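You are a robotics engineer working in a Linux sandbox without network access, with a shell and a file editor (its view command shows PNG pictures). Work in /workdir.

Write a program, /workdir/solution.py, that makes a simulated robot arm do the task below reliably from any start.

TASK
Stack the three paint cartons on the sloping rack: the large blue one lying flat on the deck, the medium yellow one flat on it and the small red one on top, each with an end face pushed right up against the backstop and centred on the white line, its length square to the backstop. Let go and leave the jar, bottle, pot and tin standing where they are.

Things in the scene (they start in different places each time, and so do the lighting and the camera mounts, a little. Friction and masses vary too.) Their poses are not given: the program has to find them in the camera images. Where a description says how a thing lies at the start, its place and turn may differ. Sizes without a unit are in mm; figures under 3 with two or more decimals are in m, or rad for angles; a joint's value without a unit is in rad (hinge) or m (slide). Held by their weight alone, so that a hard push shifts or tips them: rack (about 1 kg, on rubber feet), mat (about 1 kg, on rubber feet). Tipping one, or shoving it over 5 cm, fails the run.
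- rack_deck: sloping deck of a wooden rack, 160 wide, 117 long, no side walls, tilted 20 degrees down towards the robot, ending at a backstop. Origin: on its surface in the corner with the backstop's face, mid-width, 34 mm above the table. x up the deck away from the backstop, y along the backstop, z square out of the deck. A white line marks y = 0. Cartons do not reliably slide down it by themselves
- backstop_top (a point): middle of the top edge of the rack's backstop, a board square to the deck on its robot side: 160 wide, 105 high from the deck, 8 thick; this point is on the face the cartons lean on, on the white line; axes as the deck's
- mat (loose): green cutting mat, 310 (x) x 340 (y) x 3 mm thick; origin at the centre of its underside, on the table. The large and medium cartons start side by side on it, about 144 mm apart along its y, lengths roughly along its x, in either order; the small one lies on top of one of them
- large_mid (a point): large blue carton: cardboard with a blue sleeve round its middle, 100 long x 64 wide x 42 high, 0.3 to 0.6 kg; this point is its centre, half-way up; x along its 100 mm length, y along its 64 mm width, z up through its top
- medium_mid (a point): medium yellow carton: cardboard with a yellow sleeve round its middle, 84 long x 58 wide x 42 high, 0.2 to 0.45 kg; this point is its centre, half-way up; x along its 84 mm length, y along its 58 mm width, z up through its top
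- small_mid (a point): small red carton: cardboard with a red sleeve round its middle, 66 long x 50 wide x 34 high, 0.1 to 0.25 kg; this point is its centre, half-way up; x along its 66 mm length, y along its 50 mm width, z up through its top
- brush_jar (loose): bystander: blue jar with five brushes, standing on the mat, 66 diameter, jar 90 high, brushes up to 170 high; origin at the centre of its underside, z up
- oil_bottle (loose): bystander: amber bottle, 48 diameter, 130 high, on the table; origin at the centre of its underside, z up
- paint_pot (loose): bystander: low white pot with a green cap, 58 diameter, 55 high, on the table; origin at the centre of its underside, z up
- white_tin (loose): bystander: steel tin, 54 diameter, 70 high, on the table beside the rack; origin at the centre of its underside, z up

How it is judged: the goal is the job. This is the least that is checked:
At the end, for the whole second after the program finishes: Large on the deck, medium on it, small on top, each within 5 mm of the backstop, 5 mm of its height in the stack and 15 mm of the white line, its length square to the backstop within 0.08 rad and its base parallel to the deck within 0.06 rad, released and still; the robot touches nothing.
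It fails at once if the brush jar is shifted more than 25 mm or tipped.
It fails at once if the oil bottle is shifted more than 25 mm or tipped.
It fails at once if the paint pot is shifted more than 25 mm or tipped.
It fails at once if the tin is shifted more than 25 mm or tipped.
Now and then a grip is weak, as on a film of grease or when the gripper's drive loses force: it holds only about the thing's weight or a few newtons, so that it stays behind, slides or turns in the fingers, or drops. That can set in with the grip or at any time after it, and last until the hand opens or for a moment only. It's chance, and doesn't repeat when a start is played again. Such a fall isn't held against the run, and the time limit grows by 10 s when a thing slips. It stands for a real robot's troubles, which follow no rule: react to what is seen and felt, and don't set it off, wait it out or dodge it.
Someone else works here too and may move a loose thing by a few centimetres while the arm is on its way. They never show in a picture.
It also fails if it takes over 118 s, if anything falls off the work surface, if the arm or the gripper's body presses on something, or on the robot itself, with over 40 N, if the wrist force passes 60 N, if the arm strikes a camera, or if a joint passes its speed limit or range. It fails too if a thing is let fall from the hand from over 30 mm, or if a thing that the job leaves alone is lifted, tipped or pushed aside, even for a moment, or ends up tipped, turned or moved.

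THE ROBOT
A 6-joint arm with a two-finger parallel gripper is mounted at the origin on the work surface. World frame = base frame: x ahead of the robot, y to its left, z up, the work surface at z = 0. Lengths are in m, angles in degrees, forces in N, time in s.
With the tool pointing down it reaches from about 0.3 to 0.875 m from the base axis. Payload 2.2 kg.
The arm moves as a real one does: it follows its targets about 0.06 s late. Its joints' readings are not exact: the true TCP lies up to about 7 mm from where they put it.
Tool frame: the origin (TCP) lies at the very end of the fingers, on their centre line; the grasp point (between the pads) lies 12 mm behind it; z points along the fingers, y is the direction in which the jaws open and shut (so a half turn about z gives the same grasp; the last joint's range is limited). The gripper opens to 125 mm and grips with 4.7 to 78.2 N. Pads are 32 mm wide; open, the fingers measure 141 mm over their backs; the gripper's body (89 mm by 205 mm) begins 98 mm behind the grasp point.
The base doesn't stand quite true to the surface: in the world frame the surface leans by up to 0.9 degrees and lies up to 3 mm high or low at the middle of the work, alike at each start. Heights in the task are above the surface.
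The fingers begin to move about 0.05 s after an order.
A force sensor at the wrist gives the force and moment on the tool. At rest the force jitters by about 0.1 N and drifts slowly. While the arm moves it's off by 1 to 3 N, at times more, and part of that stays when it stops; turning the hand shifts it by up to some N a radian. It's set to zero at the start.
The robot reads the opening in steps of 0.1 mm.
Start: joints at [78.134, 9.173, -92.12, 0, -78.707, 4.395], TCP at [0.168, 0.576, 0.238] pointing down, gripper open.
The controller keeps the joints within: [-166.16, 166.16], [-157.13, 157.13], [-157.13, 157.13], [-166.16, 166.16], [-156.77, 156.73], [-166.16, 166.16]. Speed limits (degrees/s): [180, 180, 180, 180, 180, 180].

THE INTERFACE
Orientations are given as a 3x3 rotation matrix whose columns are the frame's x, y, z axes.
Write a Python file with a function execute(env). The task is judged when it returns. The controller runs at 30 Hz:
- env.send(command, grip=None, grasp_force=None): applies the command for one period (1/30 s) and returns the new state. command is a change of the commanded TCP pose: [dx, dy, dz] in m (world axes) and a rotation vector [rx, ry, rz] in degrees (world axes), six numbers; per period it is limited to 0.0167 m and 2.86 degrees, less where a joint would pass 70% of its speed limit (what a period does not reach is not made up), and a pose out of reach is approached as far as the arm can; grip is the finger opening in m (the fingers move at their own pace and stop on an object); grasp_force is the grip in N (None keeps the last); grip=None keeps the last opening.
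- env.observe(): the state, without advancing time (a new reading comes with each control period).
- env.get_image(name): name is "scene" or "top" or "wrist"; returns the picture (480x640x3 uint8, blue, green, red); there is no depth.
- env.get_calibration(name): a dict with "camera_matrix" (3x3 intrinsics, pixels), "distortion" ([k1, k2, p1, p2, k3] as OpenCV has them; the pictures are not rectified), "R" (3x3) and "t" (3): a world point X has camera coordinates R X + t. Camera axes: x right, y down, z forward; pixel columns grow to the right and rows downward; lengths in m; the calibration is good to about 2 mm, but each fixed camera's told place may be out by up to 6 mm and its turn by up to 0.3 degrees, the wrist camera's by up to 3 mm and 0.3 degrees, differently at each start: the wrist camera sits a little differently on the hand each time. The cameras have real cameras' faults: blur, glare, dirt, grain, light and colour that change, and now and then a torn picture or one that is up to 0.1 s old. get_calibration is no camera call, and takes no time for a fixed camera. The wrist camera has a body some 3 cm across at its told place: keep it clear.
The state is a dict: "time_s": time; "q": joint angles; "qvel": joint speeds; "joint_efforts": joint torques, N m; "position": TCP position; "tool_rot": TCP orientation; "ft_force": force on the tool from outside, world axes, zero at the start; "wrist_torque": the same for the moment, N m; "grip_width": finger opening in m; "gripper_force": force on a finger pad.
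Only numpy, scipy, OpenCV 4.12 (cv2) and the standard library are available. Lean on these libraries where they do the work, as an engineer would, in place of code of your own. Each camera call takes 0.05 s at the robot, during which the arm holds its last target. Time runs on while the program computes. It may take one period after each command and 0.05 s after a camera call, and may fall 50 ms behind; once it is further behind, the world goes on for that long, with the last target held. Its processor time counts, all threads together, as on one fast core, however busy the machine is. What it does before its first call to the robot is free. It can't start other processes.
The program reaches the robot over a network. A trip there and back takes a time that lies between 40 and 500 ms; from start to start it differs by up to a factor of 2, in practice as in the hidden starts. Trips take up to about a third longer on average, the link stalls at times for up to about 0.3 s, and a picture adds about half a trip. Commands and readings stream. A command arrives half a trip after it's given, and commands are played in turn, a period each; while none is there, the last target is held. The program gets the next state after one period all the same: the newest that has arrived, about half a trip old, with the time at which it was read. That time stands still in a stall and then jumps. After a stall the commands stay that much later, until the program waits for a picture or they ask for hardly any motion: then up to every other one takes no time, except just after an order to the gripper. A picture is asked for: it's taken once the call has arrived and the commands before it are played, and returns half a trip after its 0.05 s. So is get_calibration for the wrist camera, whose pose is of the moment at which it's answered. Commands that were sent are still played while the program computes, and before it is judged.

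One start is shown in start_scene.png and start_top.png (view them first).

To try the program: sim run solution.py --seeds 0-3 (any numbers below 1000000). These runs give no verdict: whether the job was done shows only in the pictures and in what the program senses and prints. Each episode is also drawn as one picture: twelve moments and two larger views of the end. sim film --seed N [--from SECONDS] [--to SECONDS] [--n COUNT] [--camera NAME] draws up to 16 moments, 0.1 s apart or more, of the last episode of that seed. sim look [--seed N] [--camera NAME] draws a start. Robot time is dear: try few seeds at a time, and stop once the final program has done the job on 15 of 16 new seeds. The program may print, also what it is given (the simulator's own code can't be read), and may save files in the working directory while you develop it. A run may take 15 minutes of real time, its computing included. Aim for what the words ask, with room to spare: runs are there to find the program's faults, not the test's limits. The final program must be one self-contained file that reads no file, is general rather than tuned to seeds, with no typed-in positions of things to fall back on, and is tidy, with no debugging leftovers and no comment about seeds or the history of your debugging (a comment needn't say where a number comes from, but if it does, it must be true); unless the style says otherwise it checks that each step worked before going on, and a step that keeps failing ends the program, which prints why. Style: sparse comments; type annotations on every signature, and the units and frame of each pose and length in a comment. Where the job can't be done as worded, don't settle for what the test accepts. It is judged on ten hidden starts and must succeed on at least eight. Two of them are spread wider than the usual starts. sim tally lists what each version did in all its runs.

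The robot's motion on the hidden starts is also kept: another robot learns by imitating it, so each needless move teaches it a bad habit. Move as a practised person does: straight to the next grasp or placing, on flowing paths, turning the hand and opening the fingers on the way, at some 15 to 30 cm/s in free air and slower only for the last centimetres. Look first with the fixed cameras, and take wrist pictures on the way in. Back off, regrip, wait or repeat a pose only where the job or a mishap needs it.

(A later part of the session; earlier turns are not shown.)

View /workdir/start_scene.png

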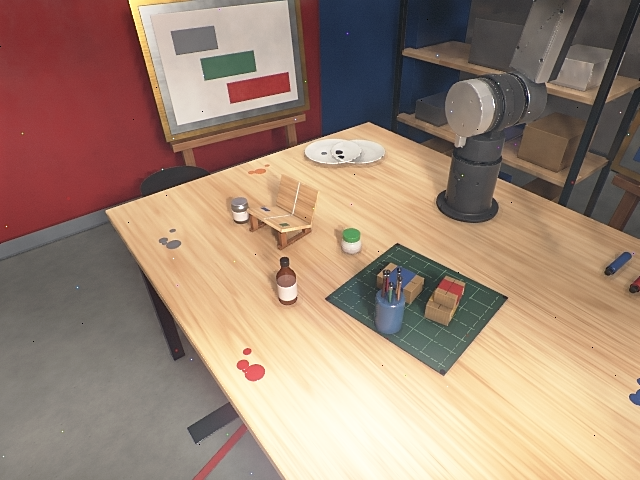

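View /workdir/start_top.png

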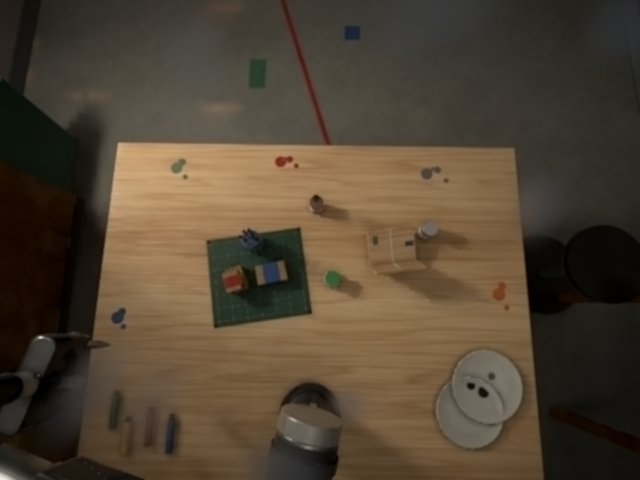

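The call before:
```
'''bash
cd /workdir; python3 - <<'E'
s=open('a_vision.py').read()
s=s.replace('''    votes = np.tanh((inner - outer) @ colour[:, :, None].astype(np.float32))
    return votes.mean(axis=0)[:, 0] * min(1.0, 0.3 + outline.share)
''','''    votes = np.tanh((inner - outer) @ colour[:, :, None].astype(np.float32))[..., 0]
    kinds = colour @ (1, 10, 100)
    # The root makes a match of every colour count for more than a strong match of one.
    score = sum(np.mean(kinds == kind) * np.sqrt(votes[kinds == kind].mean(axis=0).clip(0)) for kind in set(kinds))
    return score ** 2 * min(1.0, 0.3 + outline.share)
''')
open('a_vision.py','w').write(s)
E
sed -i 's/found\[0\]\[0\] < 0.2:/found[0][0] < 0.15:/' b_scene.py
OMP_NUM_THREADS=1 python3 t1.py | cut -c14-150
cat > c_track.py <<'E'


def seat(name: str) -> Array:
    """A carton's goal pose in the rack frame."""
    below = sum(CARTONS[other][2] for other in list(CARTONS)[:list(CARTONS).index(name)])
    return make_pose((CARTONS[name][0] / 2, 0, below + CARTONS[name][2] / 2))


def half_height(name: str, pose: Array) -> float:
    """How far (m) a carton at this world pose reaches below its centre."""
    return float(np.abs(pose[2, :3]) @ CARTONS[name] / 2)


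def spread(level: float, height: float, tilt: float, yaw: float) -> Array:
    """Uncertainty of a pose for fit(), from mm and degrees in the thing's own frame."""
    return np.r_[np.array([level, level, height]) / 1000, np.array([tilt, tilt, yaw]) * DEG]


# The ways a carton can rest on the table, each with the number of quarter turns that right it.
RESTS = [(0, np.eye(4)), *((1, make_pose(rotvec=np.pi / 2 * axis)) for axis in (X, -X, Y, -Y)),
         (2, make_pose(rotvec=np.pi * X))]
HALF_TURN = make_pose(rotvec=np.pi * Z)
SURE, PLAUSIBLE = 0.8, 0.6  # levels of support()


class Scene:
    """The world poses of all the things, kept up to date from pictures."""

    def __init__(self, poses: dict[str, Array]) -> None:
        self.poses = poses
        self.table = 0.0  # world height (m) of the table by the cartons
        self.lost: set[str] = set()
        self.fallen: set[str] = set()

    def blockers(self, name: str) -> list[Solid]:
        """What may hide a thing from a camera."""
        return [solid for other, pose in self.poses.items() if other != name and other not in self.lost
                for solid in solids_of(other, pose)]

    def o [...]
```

```text
 small 0.56/0.21 large 0.55/0.15 medium 0.43/0.13 jar 0.51/0.27 rack 0.42/0.13 pot 0.77/0.21 bottle 0.48/0.24 tin 0.53/0.35 0 0.87s [0.54
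 small 0.52/0.20 large 0.41/0.12 medium 0.43/0.18 jar 0.37/0.18 rack 0.53/0.26 pot 0.82/0.21 bottle 0.51/0.26 tin 0.59/0.37 1 0.71s [ 0.4
 small 0.60/0.32 large 0.54/0.16 medium 0.45/0.32 jar 0.48/0.22 rack 0.30/0.22 pot 0.82/0.24 bottle 0.53/0.41 tin 0.51/0.38 2 0.73s [ 0.4
 small 0.61/0.34 large 0.48/0.22 medium 0.51/0.24 jar 0.51/0.26 rack 0.59/0.19 pot 0.84/0.22 bottle 0.58/0.23 tin 0.70/0.31 3 0.73s [0.52
 small 0.63/0.34 large 0.47/0.17 medium 0.46/0.18 jar 0.41/0.52 rack 0.43/0.27 pot 0.83/0.30 bottle 0.58/0.28 tin 0.62/0.44 4 0.75s [ 0.4
 small 0.53/0.22 large 0.53/0.26 medium 0.46/0.20 jar 0.52/0.26 rack 0.52/0.31 pot 0.83/0.29 bottle 0.60/0.31 tin 0.52/0.39 5 0.72s [0.42
 small 0.59/0.27 large 0.52/0.16 medium 0.49/0.26 jar 0.39/0.18 rack 0.41/0.20 pot 0.82/0.24 bottle 0.48/0.28 tin 0.53/0.35 6 0.74s [ 0.4
 small 0.66/0.33 large 0.66/0.14 medium 0.45/0.11 jar 0.43/0.23 rack 0.42/0.21 pot 0.83/0.18 bottle 0.58/0.28 tin 0.61/0.30 7 0.83s [ 0.4
 small 0.56/0.30 large 0.44/0.16 medium 0.48/0.23 jar 0.47/0.16 rack 0.45/0.13 pot 0.82/0.23 bottle 0.53/0.30 tin 0.52/0.32 8 0.78s [0.53
 small 0.61/0.27 large 0.56/0.22 medium 0.40/0.33 jar 0.51/0.19 rack 0.54/0.16 pot 0.84/0.27 bottle 0.49/0.28 tin 0.62/0.28 9 0.78s [0.37
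 small 0.63/0.27 large 0.55/0.22 medium 0.46/0.17 jar 0.39/0.18 rack 0.48/0.22 pot 0.82/0.29 bottle 0.52/0.27 tin 0.57/0.36 10 0.77s [ 0.
 small 0.41/0.27 large 0.44/0.23 medium 0.28/0.16 jar 0.32/0.16 rack 0.37/0.25 pot 0.72/0.22 bottle 0.55/0.24 tin 0.41/0.32 11 0.74s [ 0.
 small 0.68/0.34 large 0.54/0.19 medium 0.50/0.24 jar 0.46/0.19 rack 0.53/0.22 pot 0.84/0.18 bottle 0.58/0.28 tin 0.61/0.31 12 0.74s [ 0.
 small 0.59/0.21 large 0.56/0.21 medium 0.41/0.37 jar 0.48/0.24 rack 0.51/0.23 pot 0.78/0.16 bottle 0.39/0.27 tin 0.50/0.34 13 0.86s [0.4
 small 0.60/0.24 large 0.52/0.26 medium 0.42/0.31 jar 0.54/0.24 rack 0.56/0.23 pot 0.82/0.27 bottle 0.55/0.28 tin 0.64/0.35 14 0.84s [0.5
 small 0.54/0.22 large 0.53/0.16 medium 0.46/0.16 jar 0.56/0.20 rack 0.50/0.27 pot 0.84/0.36 bottle 0.54/0.44 tin 0.51/0.42 15 0.81s [0.5
 small 0.48/0.22 large 0.47/0.18 medium 0.39/0.37 jar 0.42/0.26 rack 0.50/0.16 pot 0.76/0.28 bottle 0.37/0.28 tin 0.55/0.29 16 0.89s [0.6
 small 0.58/0.25 large 0.57/0.16 medium 0.35/0.32 jar 0.48/0.21 rack 0.37/0.21 pot 0.83/0.20 bottle 0.54/0.29 tin 0.52/0.34 17 0.74s [ 0.
 small 0.56/0.29 large 0.60/0.06 medium 0.43/0.38 jar 0.51/0.20 rack 0.35/0.23 pot 0.81/0.18 bottle 0.57/0.25 tin 0.55/0.34 18 0.76s [ 0.
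 small 0.64/0.27 large 0.43/0.14 medium 0.54/0.21 jar 0.48/0.23 rack 0.48/0.23 pot 0.79/0.31 bottle 0.49/0.26 tin 0.59/0.36 19 0.83s [0.3
 small 0.56/0.24 large 0.60/0.20 medium 0.35/0.11 jar 0.58/0.22 rack 0.49/0.22 pot 0.81/0.26 bottle 0.59/0.48 tin 0.59/0.33 20 0.75s [0.5
 small 0.57/0.29 large 0.51/0.12 medium 0.50/0.12 jar 0.37/0.19 rack 0.33/0.21 pot 0.81/0.21 bottle 0.44/0.27 tin 0.53/0.35 21 0.81s [ 0.
 small 0.65/0.34 large 0.49/0.16 medium 0.49/0.22 jar 0.48/0.22 rack 0.50/0.15 pot 0.53/0.32 bottle 0.52/0.26 tin 0.57/0.29 22 0.85s [0.5
 small 0.58/0.30 large 0.51/0.21 medium 0.45/0.19 jar 0.41/0.14 rack 0.42/0.22 pot 0.73/0.24 bottle 0.55/0.27 tin 0.52/0.31 23 0.76s [ 0.
 small 0.60/0.33 large 0.62/0.19 medium 0.41/0.40 jar 0.52/0.22 rack 0.52/0.22 pot 0.88/0.18 bottle 0.53/0.30 tin 0.61/0.36 24 0.76s [0.5
 small 0.57/0.28 large 0.52/0.16 medium 0.50/0.20 jar 0.44/0.24 rack 0.44/0.14 pot 0.80/0.24 bottle 0.51/0.25 tin 0.58/0.34 25 0.86s [ 0.
 small 0.56/0.32 large 0.50/0.21 medium 0.35/0.35 jar 0.42/0.25 rack 0.43/0.24 pot 0.82/0.17 bottle 0.54/0.24 tin 0.60/0.40 26 0.70s [ 0.
 small 0.59/0.20 large 0.59/0.16 medium 0.43/0.39 jar 0.50/0.13 rack 0.53/0.21 pot 0.80/0.28 bottle 0.55/0.37 tin 0.62/0.36 27 0.84s [0.6
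 small 0.62/0.26 large 0.52/0.32 medium 0.24/0.27 jar 0.37/0.44 rack 0.40/0.22 pot 0.81/0.20 bottle 0.40/0.24 tin 0.69/0.25 28 0.83s [ 0.
 small 0.63/0.31 large 0.57/0.23 medium 0.46/0.22 jar 0.39/0.18 rack 0.43/0.23 pot 0.84/0.29 bottle 0.51/0.32 tin 0.62/0.35 29 0.86s [ 0.
 small 0.57/0.31 large 0.62/0.18 medium 0.42/0.39 jar 0.45/0.18 rack 0.54/0.22 pot 0.82/0.20 bottle 0.46/0.24 tin 0.65/0.33 30 0.81s [0.4
 small 0.62/0.30 large 0.51/0.23 medium 0.52/0.22 jar 0.49/0.21 rack 0.49/0.25 pot 0.80/0.29 bottle 0.57/0.55 tin 0.57/0.34 31 0.77s [0.6
 small 0.54/0.24 large 0.57/0.19 medium 0.42/0.48 jar 0.55/0.24 rack 0.44/0.14 pot 0.79/0.30 bottle 0.55/0.49 tin 0.57/0.33 32 0.82s [0.6
 small 0.62/0.24 large 0.56/0.15 medium 0.48/0.44 jar 0.53/0.17 rack 0.50/0.22 pot 0.74/0.32 bottle 0.36/0.26 tin 0.55/0.37 33 0.79s [0.4
 small 0.62/0.30 large 0.49/0.26 medium 0.41/0.37 jar 0.46/0.25 rack 0.32/0.24 pot 0.85/0.27 bottle 0.51/0.26 tin 0.54/0.34 34 0.82s [ 0.
 small 0.57/0.24 large 0.60/0.16 medium 0.39/0.46 jar 0.52/0.17 rack 0.47/0.26 pot 0.84/0.19 bottle 0.51/0.46 tin 0.63/0.38 35 0.81s [0.4
 small 0.57/0.32 large 0.38/0.29 medium 0.45/0.13 jar 0.41/0.30 rack 0.42/0.24 pot 0.81/0.29 bottle 0.58/0.31 tin 0.60/0.35 36 0.84s [ 0.
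 small 0.62/0.27 large 0.53/0.15 medium 0.39/0.27 jar 0.50/0.18 rack 0.47/0.22 pot 0.79/0.28 bottle 0.49/0.31 tin 0.64/0.34 37 0.72s [0.5
 small 0.61/0.26 large 0.41/0.18 medium 0.43/0.18 jar 0.39/0.46 rack 0.33/0.15 pot 0.82/0.22 bottle 0.42/0.24 tin 0.57/0.23 38 0.82s [ 0.
 small 0.62/0.27 large 0.46/0.28 medium 0.45/0.29 jar 0.37/0.20 rack 0.52/0.22 pot 0.82/0.27 bottle 0.56/0.24 tin 0.41/0.34 39 0.83s [0.5
 small 0.57/0.28 large 0.50/0.25 medium 0.36/0.22 jar 0.37/0.29 rack 0.39/0.23 pot 0.79/0.20 bottle 0.52/0.39 tin 0.50/0.35 40 0.76s [ 0.
 small 0.58/0.23 large 0.53/0.17 medium 0.49/0.18 jar 0.47/0.18 rack 0.49/0.19 pot 0.78/0.28 bottle 0.43/0.30 tin 0.62/0.35 41 0.81s [0.4
 small 0.57/0.36 large 0.54/0.30 medium 0.40/0.17 jar 0.47/0.26 rack 0.40/0.21 pot 0.85/0.17 bottle 0.53/0.29 tin 0.56/0.32 42 0.83s [ 0.
 small 0.61/0.26 large 0.58/0.17 medium 0.52/0.43 jar 0.41/0.22 rack 0.46/0.23 pot 0.85/0.25 bottle 0.59/0.24 tin 0.57/0.33 43 0.84s [ 0.
 small 0.62/0.29 large 0.64/0.24 medium 0.45/0.17 jar 0.42/0.36 rack 0.39/0.21 pot 0.82/0.21 bottle 0.56/0.26 tin 0.55/0.33 44 0.76s [ 0.
 small 0.51/0.23 large 0.41/0.15 medium 0.43/0.22 jar 0.38/0.19 rack 0.27/0.25 pot 0.59/0.26 bottle 0.60/0.26 tin 0.49/0.34 45 0.80s [ 0.
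 small 0.58/0.30 large 0.58/0.17 medium 0.43/0.25 jar 0.36/0.20 rack 0.43/0.13 pot 0.83/0.29 bottle 0.52/0.22 tin 0.56/0.52 46 0.85s [ 0.
 small 0.54/0.23 large 0.47/0.12 medium 0.50/0.16 jar 0.45/0.20 rack 0.43/0.25 pot 0.84/0.29 bottle 0.60/0.27 tin 0.54/0.33 47 0.82s [ 0.
seed 0: ran (43.72 s, 3.51 s of it while the program computed)
  peaks (forces smoothed over 0.04 s; joint_speed as a share of its limit): {'wrist_N': 27.71, 'joint_speed': 0.46}
  printed:
    KEY 74237
      1.9 survey {'mat': (516, 205, 24), 'small': (475, 265, -2), 'large': (486, 284, 37), 'medium': (626, 131, 7), 'jar': (606, 270, 0), 'rack': (427, -186, -16), 'pot': (355, 5, 0), 'bottle': (710, 40, 0), 'tin': (480, -343, 0)}
      4.0 look small
           small q 0.73 0.76 0.28 0.34 max 0.76 n4 [ 0.1  5.  -0.3][-0.2 -0.1  1.5]
           large q 0.95 max 0.95 n1 [0.1 0.6 3.6][ 0.3 -0.2  1.5]
           medium q 0.72 0.72 0.69 0.39 max 0.72 n4 [ 3.6 10.9  0.6][ 0.2 -0.5  2.5]
           cpu 0.39
      6.5 close True [ 0. -0. -4.] pitch 0 open 90 [  34.6   11.5 -110.    -0.2  -58.4   35.2]
      7.6 look None
           small q 0.75 1.00 1.00 0.59 max 1.00 n7 [ -8.6  -2.1 -13.6][ -0.3 -73.8  -0.1]
           large q 0.49 0.49 0.16 0.24 max 0.49 n4 None
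           cpu 0.43
     14.9 touch 29.6
     16.6 look large
           large q 0.97 max 0.97 n1 [ 1.1 -0.   0.3][ 0.2 -0.3 -0.5]
           cpu 0.04
     18.7 close True [-12.  -0.  -8.] pitch 0 open 104 [  34.5   15.1 -110.4    0.7  -54.    -4. ]
     20.7 look rack
           large q 0.85 max 0.85 n1 [-1.4 -0.4 -3.7][-0.   1.  -0.2]
           rack q 1.00 max 1.00 n1 [ 4.2  3.7 -4.5][-0.1  0.1  0. ]
           medium q 0.91 max 0.91 n1 [-5.5  0.6 -0.1][ 0.   0.1 -0.2]
           cpu 0.08
     23.7 touch -0.2
     24.1 touch -0.6
     25.2 BUMP
    At 25.2 s the hand met something on its way.
     28.0 look medium
           medium q 0.89 max 0.89 n1 [ 6.2 -0.5  5.5][-0.2 -0.  -0.3]
           cpu 0.04
     30.4 close True [-0.  0. -8.] pitch 0 open 124 [ 16.8  26.3 -95.5  -0.  -57.9  97.8]
     31.2 look None
           medium q 0.90 max 0.90 n1 [-0.3 -1.2 -2.5][-0.2  0.1 -0. ]
           small q 0.52 0.34 0.00 0.41 max 0.52 n4 None
           cpu 0.15
     34.4 touch 7.5
     35.4 look medium
           medium q 0.90 max 0.90 n1 [-0.1  0.6  0.3][-0.2 -0.2  0.2]
           cpu 0.05
     37.7 close True [-0.  0. -8.] pitch 0 open 124 [ 16.9  26.6 -95.4  -0.2 -57.8  97.9]
     38.4 look None
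           medium q 0.90 max 0.90 n1 [-0.5 -0.3 -0.6][-0.1  0.1 -0.1]
           small q 0.53 0.00 0.41 0.15 max 0.53 n4 None
           MOVED bottle [-52.  56.   0.][0. 0. 0.]
           cpu 0.16
     41.3 touch 5.4
    At 41.4 s there is no room to grasp the medium carton.
    At 41.4 s there is no room to grasp the medium carton.
    At 41.4 s there is no room to grasp the medium carton.
    At 41.4 s there is no room to grasp the medium carton.
    At 41.4 s there is no room to grasp the medium carton.
    At 41.4 s there is no room to grasp the medium carton.
    At 41.4 s there is no room to grasp the medium carton.
    At 41.4 s there is no room to grasp the medium carton.
    At 41.4 s there is no room to grasp the medium carton.
    Stopped: too many steps failed, the last because there is no room to grasp the medium carton.
seed 1: ran (70.28 s, 5.1 s of it while the program computed)
  peaks (forces smoothed over 0.04 s; joint_speed as a share of its limit): {'wrist_N': 23.14, 'joint_speed': 0.38}
  printed:
    KEY 29150
      1.7 survey {'mat': (482, -236, -26), 'small': (500, -174, 51), 'large': (515, -169, -9), 'medium': (475, -304, 13), 'jar': (595, -274, 0), 'rack': (536, 127, 12), 'pot': (325, -19, 0), 'bottle': (735, 35, 0), 'tin': (650, 1, 0)}
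      5.3 look small
           small q 0.25 0.84 0.84 0.34 max 0.84 n4 [6.6 7.1 1. ][-0.4 -0.3 75. ]
           medium q 0.81 max 0.81 n1 [-1.2  8.8  0.2][0.  0.2 4.1]
           large q 0.96 max 0.96 n1 [-4.2  5.8  0.9][-0.1 -0.3 -6.2]
           cpu 0.24
      7.6 close True [ 0.  0. -4.] pitch 0 open 90 [ -13.6    9.5 -112.     0.4  -58.    40.1]
      9.1 look None
           small q 0.95 max 0.95 n1 [ 0.2  2.3 -1.5][ 0.1 -0.3 -0.1]
           cpu 0.02
     11.8 touch 5.9
     13.3 BUMP
    At 13.3 s the hand met something on its way.
     15.4 look large
           large q 0.99 max 0.99 n1 [-1.4 -0.6 -0.4][ 0.3 -0.   0. ]
           medium q 0.88 max 0.88 n1 [-1.4 -0.5  0.3][-0.1  0.1 -0.2]
           MOVED tin [12. 40.  0.][0. 0. 0.]
           cpu 0.07
     17.6 close True [ 0. -0. -8.] pitch 0 open 104 [ -13.2   13.4 -113.     0.2  -53.3    1.9]
    At 18.5 s the carton slipped out of the fingers.
     18.7 look large
           medium q 0.85 max 0.85 n1 [-0.1 -1.  -0.5][-0.  -0.1 -0.1]
           large q 0.79 0.79 0.76 0.44 max 0.79 n24 [1.7 3.4 0.3][ 0.5 -0.1  0.5]
           MOVED tin [-12. -40.   0.][0. 0. 0.]
           cpu 2.40
     22.7 close True [ 0. -0. -8.] pitch 0 open 104 [ -13.1   13.3 -112.9    0.8  -53.4    1.1]
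    At 23.6 s the carton slipped out of the fingers.
     23.8 look large
           large q 0.82 max 0.82 n1 [0.9 3.9 0.1][-0.8  0.1  0.4]
           medium q 0.84 max 0.84 n1 [-0.1  0.1 -0.1][-0.1 -0.   0.1]
           cpu 0.07
     26.1 close True [ 0. -0. -8.] pitch 0 open 104 [ -12.1   13.3 -113.    -0.3  -53.3    2.4]
     27.7 look rack
           large q 0.86 max 0.86 n1 [-0.6  2.2 -0.7][0.3 0.3 0.1]
           rack q 1.00 max 1.00 n1 [-6.6  6.9 -1.8][ 1.  -0.4  0.2]
           cpu 0.06
     30.7 touch 1.8
     31.3 touch 1.6
     32.1 BUMP
    At 32.1 s the hand met something on its way.
     34.9 look medium
           medium q 0.95 max 0.95 n1 [-1.4  1.6  2.5][ 0.1 -0.4  0.4]
           cpu 0.04
     36.9 close True [ 0. -0. -8.] pitch 0 open 98 [ -27.5   15.9 -109.6    0.1  -54.3  -44.8]
     38.9 look rack
           medium q 0.87 max 0.87 n1 [-0.8  2.4 -1.5][0.3 0.  0.2]
           rack q 1.00 max 1.00 n1 [-0.3  1.2 -1.3][-0.1 -0.1 -0. ]
           large q 0.92 max 0.92 n1 [-0.1 -1.2  4.2][-0.4 -0.1  0.6]
           cpu 0.08 SEAT large [ 1.1 -1.1  4.1  0.6  0.4]
     41.9 touch -1.2
     42.2 touch 0.0
     43.0 BUMP
    At 43.0 s the hand met something on its way.
     44.8 look small
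           small q 0.91 max 0.91 n1 [ 0.6 -0.   2.7][ 0.  -0.1  0.1]
           cpu 0.03
     46.9 close True [12.  0. -4.] pitch 0 open 90 [  14.6   -3.1 -131.     0.   -52.3   23.5]
     48.6 look rack
           small q 0.74 1.00 0.49 0.88 max 1.00 n7 [ -1.6   2.3 -16.1][ 0.3 77.5 -0.3]
           rack q 0.90 max 0.90 n1 [ 1.9 -1.7  1.2][-0.4 -0.1  0.2]
           cpu 0.19
     50.7 look None
           small q 0.96 max 0.96 n1 [-0.1 -1.1 -2.2][0.1 0.  0. ]
           cpu 0.03
     58.1 touch 32.8
     59.7 BUMP
    At 59.7 s the hand met something on its way.
     60.3 look small
           small q 0.49 0.54 0.43 0.29 max 0.54 n4 None
           small q 0.51 0.45 0.46 0.35 max 0.81 n14 [ 6.8  3.9 12.1][ 123.4   -1.4 -130.7]
           cpu 0.44
     63.4 close True [ 0. -0. -4.] pitch 0 open 90 [  20.1    0.7 -127.4    0.   -48.7    6.9]
     65.4 look rack
           small q 0.82 max 0.82 n1 [-0.9  2.2 -2. ][-0.1  0.1  0.2]
           rack q 1.00 max 1.00 n1 [-0.5 -0.2 -0.3][-0.1 -0.  -0. ]
           cpu 0.06
     67.6 touch -0.3
     68.0 touch 0.3
     68.8 BUMP
    At 68.8 s the hand met something on its way.
    The three cartons are stacked.
seed 0 drawn, picture: /workdir/pics/film_51_0.png
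seed 1 drawn, picture: /workdir/pics/film_51_1.png
2 run
```

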